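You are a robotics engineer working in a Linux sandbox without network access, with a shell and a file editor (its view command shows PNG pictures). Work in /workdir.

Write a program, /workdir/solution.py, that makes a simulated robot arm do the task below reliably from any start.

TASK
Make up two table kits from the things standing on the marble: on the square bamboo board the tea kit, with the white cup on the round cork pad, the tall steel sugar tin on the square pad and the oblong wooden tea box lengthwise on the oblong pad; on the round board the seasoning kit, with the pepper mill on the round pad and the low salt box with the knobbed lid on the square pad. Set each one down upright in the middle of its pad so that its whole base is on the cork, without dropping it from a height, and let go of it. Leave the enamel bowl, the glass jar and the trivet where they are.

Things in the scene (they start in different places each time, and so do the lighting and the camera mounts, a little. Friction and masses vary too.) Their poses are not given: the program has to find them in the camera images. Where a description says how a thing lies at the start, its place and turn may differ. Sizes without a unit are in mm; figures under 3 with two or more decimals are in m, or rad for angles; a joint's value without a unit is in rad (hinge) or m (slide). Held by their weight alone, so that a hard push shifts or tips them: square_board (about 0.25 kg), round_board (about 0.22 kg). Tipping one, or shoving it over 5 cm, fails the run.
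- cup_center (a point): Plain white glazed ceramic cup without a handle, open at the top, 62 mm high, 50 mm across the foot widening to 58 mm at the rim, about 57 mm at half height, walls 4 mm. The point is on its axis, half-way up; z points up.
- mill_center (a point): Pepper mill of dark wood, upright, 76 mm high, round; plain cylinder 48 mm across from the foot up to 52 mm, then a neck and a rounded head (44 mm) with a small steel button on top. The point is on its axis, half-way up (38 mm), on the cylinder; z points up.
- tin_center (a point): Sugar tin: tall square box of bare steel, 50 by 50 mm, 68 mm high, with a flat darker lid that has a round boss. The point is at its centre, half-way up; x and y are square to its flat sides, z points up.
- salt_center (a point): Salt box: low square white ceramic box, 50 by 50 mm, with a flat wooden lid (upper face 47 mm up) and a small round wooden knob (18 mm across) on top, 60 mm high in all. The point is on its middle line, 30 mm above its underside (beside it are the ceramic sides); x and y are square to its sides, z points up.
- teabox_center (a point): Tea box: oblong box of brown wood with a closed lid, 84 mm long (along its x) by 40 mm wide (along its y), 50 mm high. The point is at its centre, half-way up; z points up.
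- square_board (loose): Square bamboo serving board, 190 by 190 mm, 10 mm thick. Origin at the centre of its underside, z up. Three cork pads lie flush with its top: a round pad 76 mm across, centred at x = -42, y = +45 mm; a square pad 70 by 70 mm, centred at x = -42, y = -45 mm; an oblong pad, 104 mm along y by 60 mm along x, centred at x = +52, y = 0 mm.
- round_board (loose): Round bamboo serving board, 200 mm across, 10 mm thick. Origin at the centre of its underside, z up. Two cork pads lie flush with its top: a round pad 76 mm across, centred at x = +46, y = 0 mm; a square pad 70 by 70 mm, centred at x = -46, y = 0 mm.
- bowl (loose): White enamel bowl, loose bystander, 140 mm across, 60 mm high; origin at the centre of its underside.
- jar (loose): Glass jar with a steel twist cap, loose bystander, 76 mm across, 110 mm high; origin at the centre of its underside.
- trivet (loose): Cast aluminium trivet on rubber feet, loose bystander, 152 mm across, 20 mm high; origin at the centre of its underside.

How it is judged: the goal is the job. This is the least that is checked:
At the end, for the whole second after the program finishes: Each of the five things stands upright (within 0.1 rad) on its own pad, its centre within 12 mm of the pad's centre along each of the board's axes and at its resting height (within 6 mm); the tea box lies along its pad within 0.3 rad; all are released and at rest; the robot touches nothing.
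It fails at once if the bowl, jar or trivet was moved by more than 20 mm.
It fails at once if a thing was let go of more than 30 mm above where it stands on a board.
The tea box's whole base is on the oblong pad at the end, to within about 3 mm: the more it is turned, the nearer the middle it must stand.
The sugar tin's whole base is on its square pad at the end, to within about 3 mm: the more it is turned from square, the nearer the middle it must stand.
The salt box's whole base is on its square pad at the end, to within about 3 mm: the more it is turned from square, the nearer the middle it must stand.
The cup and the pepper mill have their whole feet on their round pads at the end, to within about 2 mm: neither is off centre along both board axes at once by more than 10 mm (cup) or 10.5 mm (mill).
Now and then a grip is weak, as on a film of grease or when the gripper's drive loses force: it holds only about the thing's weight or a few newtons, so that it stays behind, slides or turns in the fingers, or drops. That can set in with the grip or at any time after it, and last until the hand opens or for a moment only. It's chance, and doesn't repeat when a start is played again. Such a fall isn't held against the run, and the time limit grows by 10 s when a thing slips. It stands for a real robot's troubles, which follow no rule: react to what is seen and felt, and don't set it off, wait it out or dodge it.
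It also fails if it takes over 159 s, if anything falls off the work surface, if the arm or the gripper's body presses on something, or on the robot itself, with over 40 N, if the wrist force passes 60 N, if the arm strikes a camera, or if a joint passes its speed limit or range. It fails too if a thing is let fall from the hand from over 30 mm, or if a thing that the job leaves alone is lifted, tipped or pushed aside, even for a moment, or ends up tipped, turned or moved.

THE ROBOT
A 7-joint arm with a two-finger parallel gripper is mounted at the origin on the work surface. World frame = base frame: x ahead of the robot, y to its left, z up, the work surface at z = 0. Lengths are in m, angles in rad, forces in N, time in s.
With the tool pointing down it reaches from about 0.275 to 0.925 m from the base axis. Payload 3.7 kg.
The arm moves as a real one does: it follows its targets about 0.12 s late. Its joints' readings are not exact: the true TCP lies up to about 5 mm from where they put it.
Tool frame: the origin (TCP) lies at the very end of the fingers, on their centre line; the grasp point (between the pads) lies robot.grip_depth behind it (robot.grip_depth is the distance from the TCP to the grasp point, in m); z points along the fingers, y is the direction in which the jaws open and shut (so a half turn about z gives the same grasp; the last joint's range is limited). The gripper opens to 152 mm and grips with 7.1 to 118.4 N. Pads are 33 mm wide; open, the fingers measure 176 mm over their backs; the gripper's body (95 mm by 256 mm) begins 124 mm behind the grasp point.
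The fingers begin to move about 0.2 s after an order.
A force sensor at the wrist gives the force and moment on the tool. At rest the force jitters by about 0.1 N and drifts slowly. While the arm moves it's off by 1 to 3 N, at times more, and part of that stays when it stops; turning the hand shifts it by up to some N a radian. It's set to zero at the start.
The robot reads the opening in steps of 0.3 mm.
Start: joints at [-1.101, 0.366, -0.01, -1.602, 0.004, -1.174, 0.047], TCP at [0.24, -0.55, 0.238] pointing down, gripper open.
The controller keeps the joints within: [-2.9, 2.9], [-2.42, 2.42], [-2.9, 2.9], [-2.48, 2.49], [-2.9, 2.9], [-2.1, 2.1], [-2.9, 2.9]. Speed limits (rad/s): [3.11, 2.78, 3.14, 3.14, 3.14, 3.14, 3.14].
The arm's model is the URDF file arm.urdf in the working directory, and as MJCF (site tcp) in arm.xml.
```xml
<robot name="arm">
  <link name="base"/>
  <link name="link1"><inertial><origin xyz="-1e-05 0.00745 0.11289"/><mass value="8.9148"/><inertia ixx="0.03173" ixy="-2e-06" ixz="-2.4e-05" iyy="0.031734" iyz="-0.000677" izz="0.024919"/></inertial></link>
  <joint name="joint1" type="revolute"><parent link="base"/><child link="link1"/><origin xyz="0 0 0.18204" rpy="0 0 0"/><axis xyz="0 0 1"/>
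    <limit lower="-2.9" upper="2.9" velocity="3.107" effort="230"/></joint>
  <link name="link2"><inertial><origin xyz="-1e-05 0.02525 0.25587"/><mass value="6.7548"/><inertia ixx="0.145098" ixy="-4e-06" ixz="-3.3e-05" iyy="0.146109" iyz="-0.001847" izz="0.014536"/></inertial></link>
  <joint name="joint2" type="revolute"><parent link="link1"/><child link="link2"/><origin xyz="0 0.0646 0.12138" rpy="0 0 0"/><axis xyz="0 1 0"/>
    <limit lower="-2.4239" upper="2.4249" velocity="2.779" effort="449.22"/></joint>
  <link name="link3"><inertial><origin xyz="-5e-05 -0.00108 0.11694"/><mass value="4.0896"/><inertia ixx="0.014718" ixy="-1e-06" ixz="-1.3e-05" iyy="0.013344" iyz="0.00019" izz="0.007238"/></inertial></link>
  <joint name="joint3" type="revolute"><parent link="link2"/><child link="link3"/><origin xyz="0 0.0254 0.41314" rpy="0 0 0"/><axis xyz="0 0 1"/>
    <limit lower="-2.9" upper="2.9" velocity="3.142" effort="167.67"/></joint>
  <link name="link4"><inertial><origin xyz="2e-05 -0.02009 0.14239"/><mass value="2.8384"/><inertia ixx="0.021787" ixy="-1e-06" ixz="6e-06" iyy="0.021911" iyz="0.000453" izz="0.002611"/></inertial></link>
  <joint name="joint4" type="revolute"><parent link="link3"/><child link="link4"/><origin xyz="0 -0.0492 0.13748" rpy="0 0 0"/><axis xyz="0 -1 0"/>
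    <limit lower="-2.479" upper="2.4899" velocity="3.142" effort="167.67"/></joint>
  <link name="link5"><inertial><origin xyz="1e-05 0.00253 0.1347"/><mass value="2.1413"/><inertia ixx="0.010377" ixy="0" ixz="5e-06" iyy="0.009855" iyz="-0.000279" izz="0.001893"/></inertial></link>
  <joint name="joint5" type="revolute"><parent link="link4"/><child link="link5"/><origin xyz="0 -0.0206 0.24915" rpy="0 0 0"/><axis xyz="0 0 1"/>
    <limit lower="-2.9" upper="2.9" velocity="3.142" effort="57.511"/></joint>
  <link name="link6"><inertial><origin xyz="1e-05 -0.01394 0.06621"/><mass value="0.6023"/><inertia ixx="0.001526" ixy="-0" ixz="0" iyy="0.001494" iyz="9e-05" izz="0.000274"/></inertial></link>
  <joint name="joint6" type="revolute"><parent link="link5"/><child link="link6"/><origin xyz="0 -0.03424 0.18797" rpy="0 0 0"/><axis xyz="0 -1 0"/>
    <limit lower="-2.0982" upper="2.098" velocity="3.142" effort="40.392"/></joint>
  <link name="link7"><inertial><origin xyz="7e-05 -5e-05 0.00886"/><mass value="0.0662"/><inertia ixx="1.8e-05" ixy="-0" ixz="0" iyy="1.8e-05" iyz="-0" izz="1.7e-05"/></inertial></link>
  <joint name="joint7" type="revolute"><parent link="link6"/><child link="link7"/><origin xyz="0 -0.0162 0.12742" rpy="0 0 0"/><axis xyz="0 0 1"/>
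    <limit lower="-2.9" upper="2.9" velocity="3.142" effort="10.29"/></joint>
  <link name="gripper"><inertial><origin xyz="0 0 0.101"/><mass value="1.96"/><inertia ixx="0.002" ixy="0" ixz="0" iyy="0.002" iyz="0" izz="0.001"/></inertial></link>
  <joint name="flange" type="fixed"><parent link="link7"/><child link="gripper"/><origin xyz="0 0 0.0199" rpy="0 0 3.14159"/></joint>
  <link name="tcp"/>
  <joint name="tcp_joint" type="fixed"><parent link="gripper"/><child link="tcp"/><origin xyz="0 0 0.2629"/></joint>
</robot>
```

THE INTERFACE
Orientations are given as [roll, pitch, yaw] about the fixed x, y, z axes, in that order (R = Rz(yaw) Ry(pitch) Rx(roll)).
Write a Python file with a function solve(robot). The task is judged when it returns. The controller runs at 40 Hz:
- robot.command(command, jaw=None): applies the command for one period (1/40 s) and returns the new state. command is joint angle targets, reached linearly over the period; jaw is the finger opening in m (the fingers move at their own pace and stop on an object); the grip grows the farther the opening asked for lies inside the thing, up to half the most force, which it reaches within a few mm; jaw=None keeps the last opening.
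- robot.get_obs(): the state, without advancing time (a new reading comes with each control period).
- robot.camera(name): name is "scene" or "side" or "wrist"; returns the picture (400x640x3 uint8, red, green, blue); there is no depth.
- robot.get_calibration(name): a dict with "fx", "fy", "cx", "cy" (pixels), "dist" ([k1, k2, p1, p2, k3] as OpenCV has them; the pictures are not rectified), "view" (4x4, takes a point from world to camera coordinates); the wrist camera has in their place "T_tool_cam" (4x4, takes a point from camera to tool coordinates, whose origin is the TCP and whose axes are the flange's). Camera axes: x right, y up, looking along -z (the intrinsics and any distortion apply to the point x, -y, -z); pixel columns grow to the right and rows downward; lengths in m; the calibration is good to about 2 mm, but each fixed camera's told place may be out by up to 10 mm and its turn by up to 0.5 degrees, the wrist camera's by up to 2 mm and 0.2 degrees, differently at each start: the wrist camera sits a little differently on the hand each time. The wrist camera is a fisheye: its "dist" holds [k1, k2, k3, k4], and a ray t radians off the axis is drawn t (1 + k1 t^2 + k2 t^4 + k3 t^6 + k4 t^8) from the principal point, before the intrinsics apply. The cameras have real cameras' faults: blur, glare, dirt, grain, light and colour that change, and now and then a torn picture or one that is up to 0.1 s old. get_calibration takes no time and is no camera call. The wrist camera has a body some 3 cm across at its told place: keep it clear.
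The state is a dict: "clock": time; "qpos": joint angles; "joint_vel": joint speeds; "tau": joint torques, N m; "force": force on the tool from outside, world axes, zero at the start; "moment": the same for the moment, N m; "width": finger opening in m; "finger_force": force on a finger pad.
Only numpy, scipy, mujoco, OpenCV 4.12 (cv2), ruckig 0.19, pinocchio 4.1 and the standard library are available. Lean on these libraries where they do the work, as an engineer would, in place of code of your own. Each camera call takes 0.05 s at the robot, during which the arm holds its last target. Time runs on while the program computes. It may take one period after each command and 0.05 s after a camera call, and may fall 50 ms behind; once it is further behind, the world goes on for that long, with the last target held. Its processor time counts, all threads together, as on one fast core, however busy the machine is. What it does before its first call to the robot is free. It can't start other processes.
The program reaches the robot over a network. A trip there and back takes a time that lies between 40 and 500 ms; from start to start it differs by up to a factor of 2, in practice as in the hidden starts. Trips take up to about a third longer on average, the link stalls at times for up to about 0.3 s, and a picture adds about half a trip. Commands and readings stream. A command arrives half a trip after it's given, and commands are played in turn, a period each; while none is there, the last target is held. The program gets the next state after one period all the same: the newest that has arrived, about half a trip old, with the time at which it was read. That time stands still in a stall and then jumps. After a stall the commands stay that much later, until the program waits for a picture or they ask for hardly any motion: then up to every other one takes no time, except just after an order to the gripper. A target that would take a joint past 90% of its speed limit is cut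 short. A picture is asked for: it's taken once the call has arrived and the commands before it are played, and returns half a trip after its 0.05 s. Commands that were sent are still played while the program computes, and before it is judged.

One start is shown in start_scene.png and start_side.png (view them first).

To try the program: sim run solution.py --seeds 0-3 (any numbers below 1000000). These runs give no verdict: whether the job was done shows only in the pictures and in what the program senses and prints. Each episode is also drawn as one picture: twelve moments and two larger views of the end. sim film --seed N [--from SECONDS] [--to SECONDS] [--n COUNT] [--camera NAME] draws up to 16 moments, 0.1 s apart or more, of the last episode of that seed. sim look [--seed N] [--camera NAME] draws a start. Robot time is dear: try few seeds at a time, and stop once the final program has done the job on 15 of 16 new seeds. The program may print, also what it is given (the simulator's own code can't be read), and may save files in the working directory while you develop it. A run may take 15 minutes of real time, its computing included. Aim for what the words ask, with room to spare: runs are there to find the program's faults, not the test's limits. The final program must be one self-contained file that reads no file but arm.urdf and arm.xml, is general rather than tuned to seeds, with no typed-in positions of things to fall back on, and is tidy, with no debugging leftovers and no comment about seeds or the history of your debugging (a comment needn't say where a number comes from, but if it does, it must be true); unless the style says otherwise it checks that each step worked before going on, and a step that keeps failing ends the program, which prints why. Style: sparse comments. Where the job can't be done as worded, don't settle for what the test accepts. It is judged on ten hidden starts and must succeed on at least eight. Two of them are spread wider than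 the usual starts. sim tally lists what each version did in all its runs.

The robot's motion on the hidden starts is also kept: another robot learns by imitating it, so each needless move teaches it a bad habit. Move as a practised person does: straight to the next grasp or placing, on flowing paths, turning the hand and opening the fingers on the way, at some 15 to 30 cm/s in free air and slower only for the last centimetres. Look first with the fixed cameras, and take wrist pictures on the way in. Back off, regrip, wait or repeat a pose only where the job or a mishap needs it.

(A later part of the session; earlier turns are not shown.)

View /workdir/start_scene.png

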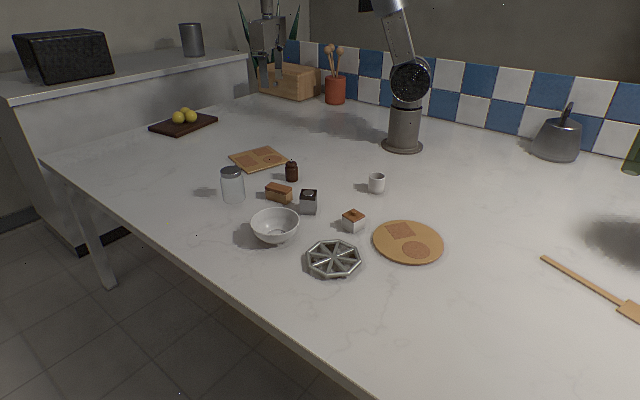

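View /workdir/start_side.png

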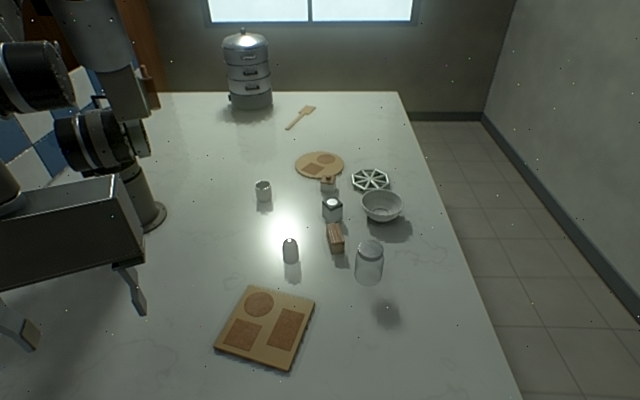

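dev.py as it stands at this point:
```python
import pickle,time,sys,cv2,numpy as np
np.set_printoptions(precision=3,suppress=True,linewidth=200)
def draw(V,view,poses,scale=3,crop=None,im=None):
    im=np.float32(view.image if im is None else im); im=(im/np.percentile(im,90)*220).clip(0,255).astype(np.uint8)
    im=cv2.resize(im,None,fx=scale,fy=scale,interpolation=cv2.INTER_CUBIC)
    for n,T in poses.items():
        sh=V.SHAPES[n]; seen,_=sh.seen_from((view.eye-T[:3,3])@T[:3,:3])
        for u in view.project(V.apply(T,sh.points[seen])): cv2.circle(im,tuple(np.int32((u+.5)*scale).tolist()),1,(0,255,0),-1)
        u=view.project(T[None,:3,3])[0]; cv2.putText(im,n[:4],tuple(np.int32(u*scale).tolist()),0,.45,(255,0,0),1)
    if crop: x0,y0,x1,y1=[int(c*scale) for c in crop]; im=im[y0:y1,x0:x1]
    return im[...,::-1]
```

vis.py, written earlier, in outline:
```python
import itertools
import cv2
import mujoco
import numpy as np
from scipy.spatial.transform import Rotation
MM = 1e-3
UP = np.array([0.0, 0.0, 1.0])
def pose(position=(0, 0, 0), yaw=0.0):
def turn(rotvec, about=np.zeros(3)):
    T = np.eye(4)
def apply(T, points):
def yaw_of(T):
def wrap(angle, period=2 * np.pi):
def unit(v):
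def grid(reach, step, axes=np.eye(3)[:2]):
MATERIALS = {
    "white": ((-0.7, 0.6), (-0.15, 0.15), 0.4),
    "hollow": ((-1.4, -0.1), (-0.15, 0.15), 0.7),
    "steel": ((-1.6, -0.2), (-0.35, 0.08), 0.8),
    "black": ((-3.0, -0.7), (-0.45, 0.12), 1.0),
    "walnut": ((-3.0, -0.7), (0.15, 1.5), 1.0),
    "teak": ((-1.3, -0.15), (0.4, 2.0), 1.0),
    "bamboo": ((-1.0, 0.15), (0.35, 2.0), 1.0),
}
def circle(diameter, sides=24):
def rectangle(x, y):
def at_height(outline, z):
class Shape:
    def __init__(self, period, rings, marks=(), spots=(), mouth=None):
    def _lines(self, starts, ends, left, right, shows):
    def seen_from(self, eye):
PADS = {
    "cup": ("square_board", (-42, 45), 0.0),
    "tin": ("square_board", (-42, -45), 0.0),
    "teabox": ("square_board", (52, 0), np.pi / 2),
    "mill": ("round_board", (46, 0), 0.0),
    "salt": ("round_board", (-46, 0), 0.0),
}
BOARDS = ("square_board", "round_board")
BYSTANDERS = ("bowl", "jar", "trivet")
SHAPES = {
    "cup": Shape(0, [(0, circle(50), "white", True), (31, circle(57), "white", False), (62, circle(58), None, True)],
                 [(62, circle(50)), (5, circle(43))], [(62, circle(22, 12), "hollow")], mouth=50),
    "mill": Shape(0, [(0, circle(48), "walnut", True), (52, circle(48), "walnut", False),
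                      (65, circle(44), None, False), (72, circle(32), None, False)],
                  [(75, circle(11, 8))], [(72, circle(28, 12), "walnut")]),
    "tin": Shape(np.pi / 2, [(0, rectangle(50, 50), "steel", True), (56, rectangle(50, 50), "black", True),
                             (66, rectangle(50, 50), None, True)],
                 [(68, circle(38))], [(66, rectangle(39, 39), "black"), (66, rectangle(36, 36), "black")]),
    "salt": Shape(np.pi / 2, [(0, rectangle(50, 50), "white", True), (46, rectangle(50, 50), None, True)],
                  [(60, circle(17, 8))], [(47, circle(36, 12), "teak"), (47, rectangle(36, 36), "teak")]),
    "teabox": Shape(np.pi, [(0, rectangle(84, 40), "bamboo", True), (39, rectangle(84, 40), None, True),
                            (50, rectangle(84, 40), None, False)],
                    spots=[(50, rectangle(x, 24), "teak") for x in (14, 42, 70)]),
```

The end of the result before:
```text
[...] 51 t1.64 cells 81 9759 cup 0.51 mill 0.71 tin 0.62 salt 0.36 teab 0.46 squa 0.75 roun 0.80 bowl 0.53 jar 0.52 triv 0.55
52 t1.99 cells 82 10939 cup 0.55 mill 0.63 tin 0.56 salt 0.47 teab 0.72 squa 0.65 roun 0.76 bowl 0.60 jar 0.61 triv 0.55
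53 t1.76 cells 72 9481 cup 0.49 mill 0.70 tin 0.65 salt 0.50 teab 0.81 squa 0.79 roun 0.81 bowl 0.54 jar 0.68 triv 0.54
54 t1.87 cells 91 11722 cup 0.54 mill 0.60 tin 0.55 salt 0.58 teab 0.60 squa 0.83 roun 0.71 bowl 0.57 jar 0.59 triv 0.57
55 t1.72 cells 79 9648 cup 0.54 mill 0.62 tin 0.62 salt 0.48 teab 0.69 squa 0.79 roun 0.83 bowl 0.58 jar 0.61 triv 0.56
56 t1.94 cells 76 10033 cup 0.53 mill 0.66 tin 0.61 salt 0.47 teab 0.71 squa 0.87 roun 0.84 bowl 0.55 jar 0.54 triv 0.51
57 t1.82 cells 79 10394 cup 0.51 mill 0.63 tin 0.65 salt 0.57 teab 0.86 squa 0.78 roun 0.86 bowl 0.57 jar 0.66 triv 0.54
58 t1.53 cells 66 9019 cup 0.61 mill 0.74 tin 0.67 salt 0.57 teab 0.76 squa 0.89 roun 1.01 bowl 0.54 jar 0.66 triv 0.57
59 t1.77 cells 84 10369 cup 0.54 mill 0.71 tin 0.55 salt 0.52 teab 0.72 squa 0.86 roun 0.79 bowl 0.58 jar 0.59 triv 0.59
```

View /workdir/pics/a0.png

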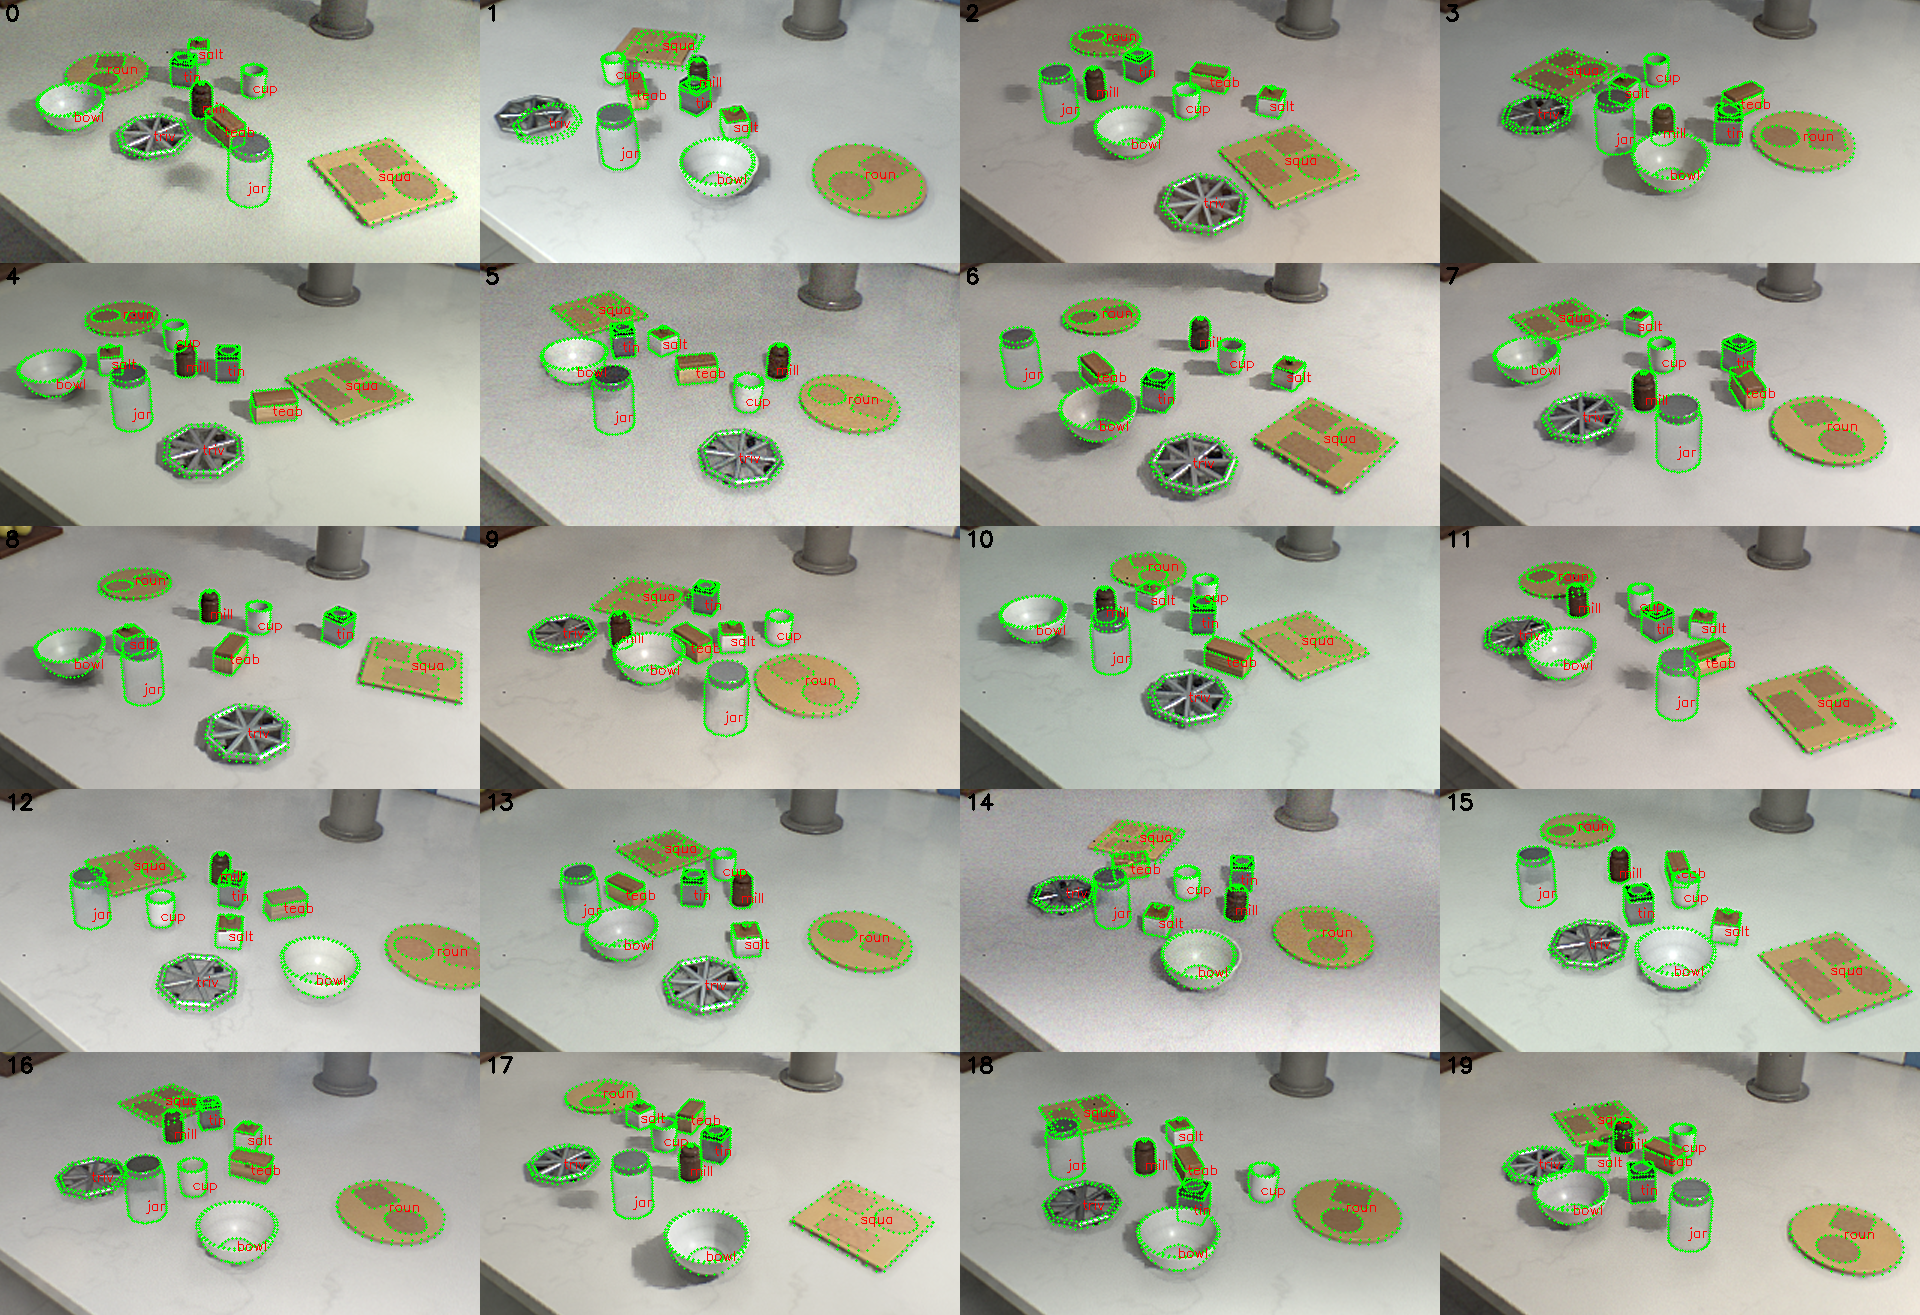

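View /workdir/pics/a2.png

View /workdir/pics/a1.png

```bash
cd /workdir; cat > t3.py <<'E'
from dev import *
import vis as V
from vis import *
L=pickle.load(open('data/looks.pkl','rb')); F=pickle.load(open('data/found.pkl','rb'))
for n in SHAPES:
    p=np.array([[*f[n][:2,3],yaw_of(f[n])] for f in F]); print(n,p.min(0),p.max(0))
import itertools
for A,B in [(PADS,PADS),(PADS,['jar']),(PADS,['bowl']),(PADS,['trivet']),(PADS,BOARDS),(BOARDS,['jar']),(BOARDS,['bowl'])]:
    print(list(B),np.sort([min(np.linalg.norm(f[a][:2,3]-f[b][:2,3]) for a in A for b in B if a!=b) for f in F])[:6])
busy={n:[] for n in SHAPES}; col={}
for s in range(60):
    d=L[s]; views=[View(Camera(c,d['cal'][c]),im) for c,im,_,_ in d['shots'][:2]]; find_boards(views)
    for v in views:
        b=cv2.blur(np.hypot(v.edges[..., 0], v.edges[..., 1])**2,(21,21))
        pts,ins=workspace(.02); busy.setdefault('bg',[]).append(np.median(v.sample(b,pts[ins])))
        for n,sh in SHAPES.items():
            T=F[s][n]; busy[n].append(v.sample(b,T[None,:3,3]+UP*sh.height*.6)[0])
            _,sl=sh.seen_from((v.eye-T[:3,3])@T[:3,:3]); bins=v.sample(v.colours,apply(T,sh.spots))
            for m in set(sh.materials[sl>0]): col.setdefault((v.camera.name,n,list(MATERIALS)[m]),[]).extend(bins[(sl>0)&(sh.materials==m)])
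for n in busy: print(n,np.percentile(busy[n],[0,5,50,100]))
for k in sorted(col):
    b=np.array(col[k]); print(k,np.percentile(np.linspace(*BRIGHTNESS,BINS)[b//BINS],[5,50,95]).round(2),np.percentile(np.linspace(*WARMTH,BINS)[b%BINS],[5,50,95]).round(2))
E
export OPENBLAS_NUM_THREADS=1; python3 t3.py
```

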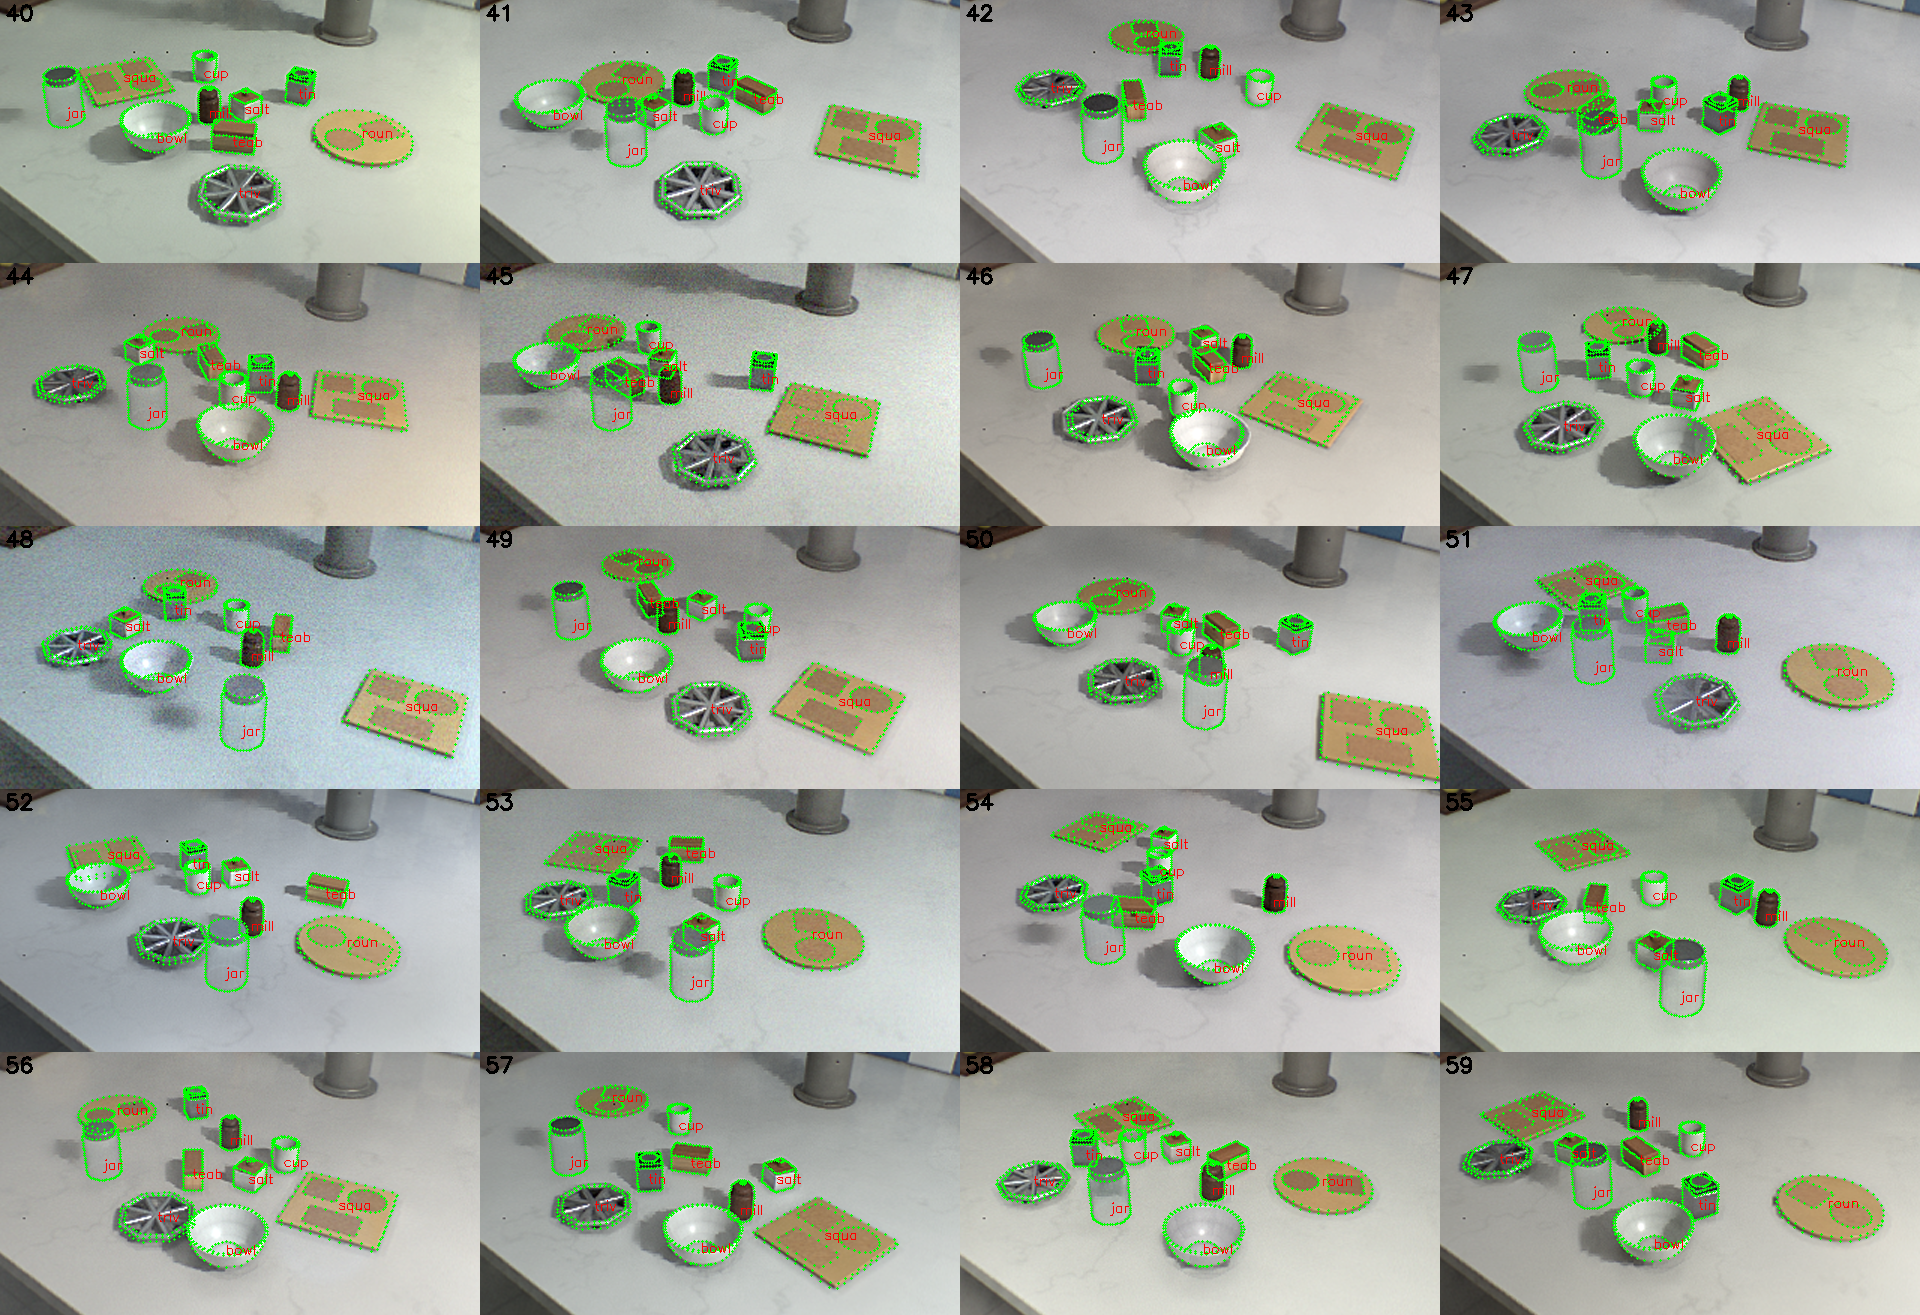

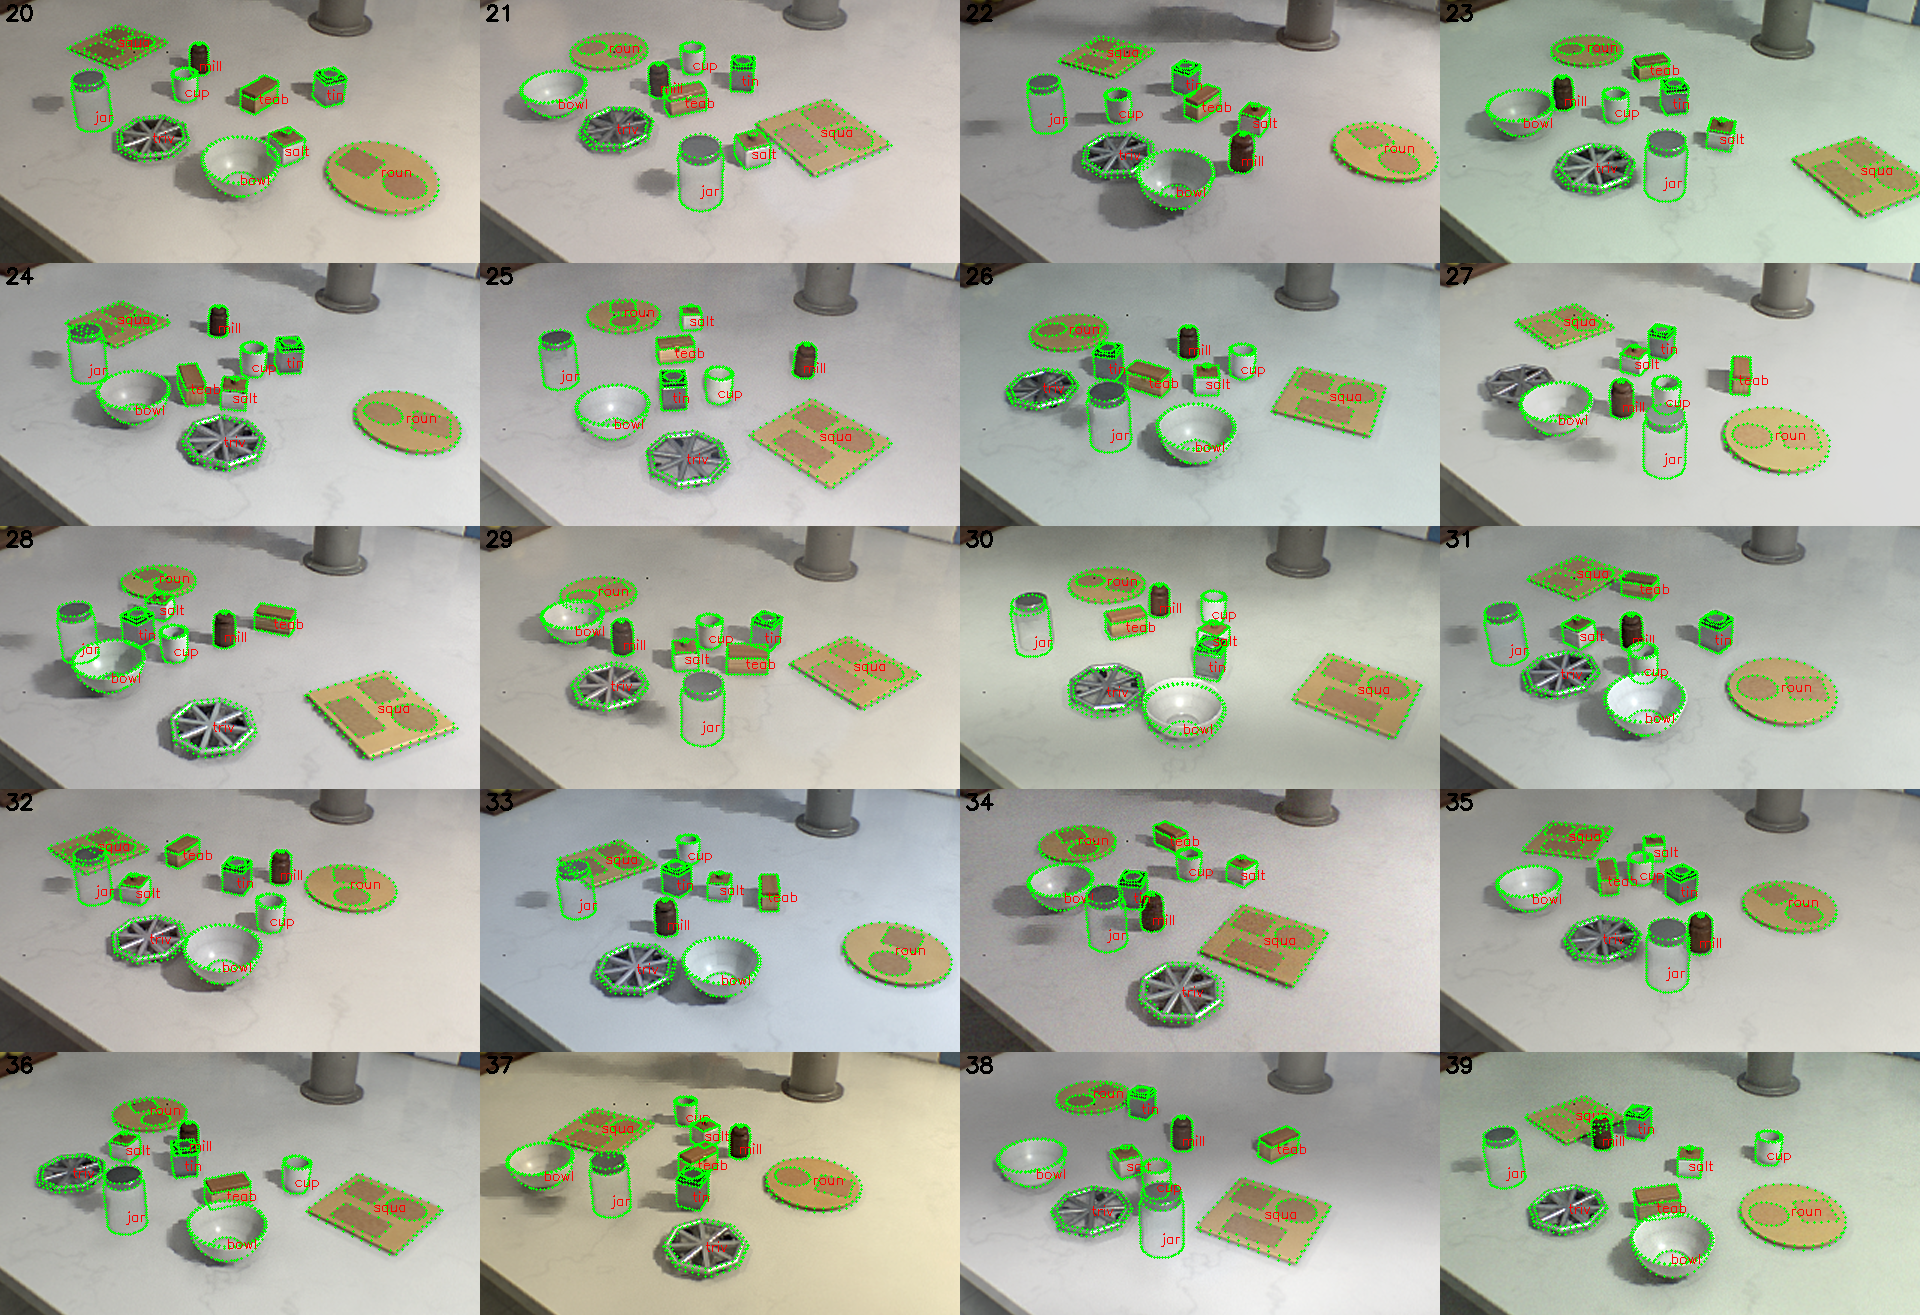

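```text
cup [ 0.382 -0.272  0.   ] [0.707 0.218 0.   ]
mill [ 0.384 -0.2    0.   ] [0.706 0.207 0.   ]
tin [ 0.376 -0.215 -0.233] [0.696 0.205 1.281]
salt [ 0.378 -0.202 -0.297] [0.705 0.229 1.344]
teabox [ 0.39  -0.182 -0.226] [0.703 0.21  2.87 ]
square_board [ 0.365 -0.4   -0.51 ] [0.624 0.446 0.476]
round_board [ 0.374 -0.412 -1.481] [0.627 0.44  1.486]
bowl [ 0.66 -0.25  0.  ] [0.826 0.31  0.   ]
jar [ 0.722 -0.266  0.   ] [0.822 0.238 0.   ]
trivet [ 0.28  -0.245 -0.138] [0.839 0.705 0.632]
['cup', 'tin', 'teabox', 'mill', 'salt'] [0.078 0.08  0.083 0.084 0.086 0.089]
['jar'] [0.094 0.097 0.101 0.103 0.108 0.109]
['bowl'] [0.12  0.127 0.127 0.129 0.133 0.133]
['trivet'] [0.127 0.129 0.13  0.134 0.137 0.142]
['square_board', 'round_board'] [0.149 0.154 0.157 0.157 0.157 0.158]
['jar'] [0.199 0.199 0.205 0.227 0.23  0.23 ]
['bowl'] [0.176 0.207 0.209 0.214 0.217 0.235]
cup [0.139 0.183 0.219 0.281]
mill [0.162 0.177 0.209 0.258]
tin [0.164 0.175 0.217 0.259]
salt [0.127 0.177 0.214 0.274]
teabox [0.141 0.183 0.224 0.31 ]
square_board [0.021 0.086 0.142 0.228]
round_board [0.04  0.081 0.155 0.261]
bowl [0.071 0.125 0.197 0.283]
jar [0.075 0.112 0.162 0.221]
trivet [0.115 0.186 0.244 0.278]
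bg [0.007 0.011 0.022 0.067]
('scene', 'bowl', 'white') [-0.28  0.06  0.23] [-0.04  0.01  0.07]
('scene', 'cup', 'hollow') [-0.53 -0.02  0.15] [-0.04  0.01  0.07]
('scene', 'cup', 'white') [-0.45 -0.02  0.23] [-0.04  0.01  0.07]
('scene', 'jar', 'steel') [-0.79 -0.45 -0.19] [-0.09 -0.04  0.01]
('scene', 'jar', 'white') [-0.11 -0.02  0.06] [-0.04 -0.04  0.01]
('scene', 'mill', 'walnut') [-1.3  -0.87 -0.28] [-0.04  0.32  0.53]
('scene', 'round_board', 'bamboo') [-0.28 -0.19 -0.11] [0.32 0.42 0.53]
('scene', 'salt', 'teak') [-0.7  -0.53 -0.28] [0.32 0.58 0.68]
('scene', 'salt', 'white') [-0.45 -0.02  0.23] [-0.04  0.01  0.07]
('scene', 'square_board', 'bamboo') [-0.45 -0.19 -0.11] [0.32 0.47 0.53]
('scene', 'teabox', 'bamboo') [-0.79 -0.28  0.06] [0.01 0.42 0.5 ]
('scene', 'teabox', 'teak') [-0.53 -0.36 -0.28] [0.32 0.53 0.63]
('scene', 'tin', 'black') [-1.38 -0.96 -0.53] [-0.24 -0.04  0.12]
('scene', 'tin', 'steel') [-0.53 -0.36 -0.19] [-0.09 -0.04  0.01]
('scene', 'trivet', 'steel') [-1.04 -0.45 -0.11] [-0.09 -0.04  0.07]
('side', 'bowl', 'white') [-0.62 -0.28 -0.02] [-0.04  0.01  0.07]
('side', 'cup', 'hollow') [-0.87 -0.62 -0.36] [-0.09  0.01  0.12]
('side', 'cup', 'white') [-0.7  -0.45 -0.11] [-0.04  0.01  0.07]
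('side', 'jar', 'steel') [-0.7   0.06  0.49] [-0.09 -0.04  0.01]
('side', 'jar', 'white') [-0.19 -0.02  0.06] [-0.04  0.01  0.01]
('side', 'mill', 'walnut') [-1.98 -0.96 -0.11] [-0.04  0.12  0.47]
('side', 'round_board', 'bamboo') [-0.36 -0.19  0.06] [0.12 0.37 0.53]
('side', 'salt', 'teak') [-0.79 -0.36 -0.02] [0.07 0.22 0.47]
('side', 'salt', 'white') [-0.7  -0.45 -0.19] [-0.04  0.01  0.12]
('side', 'square_board', 'bamboo') [-0.53 -0.19 -0.02] [0.12 0.37 0.58]
('side', 'teabox', 'bamboo') [-1.13 -0.7  -0.28] [0.01 0.27 0.47]
('side', 'teabox', 'teak') [-0.53 -0.28 -0.02] [0.01 0.22 0.53]
('side', 'tin', 'black') [-1.47 -0.7   0.06] [-0.19 -0.04  0.01]
('side', 'tin', 'steel') [-0.79 -0.53 -0.28] [-0.09 -0.04  0.01]
('side', 'trivet', 'steel') [-1.21 -0.45  0.4 ] [-0.19 -0.04  0.07]
```

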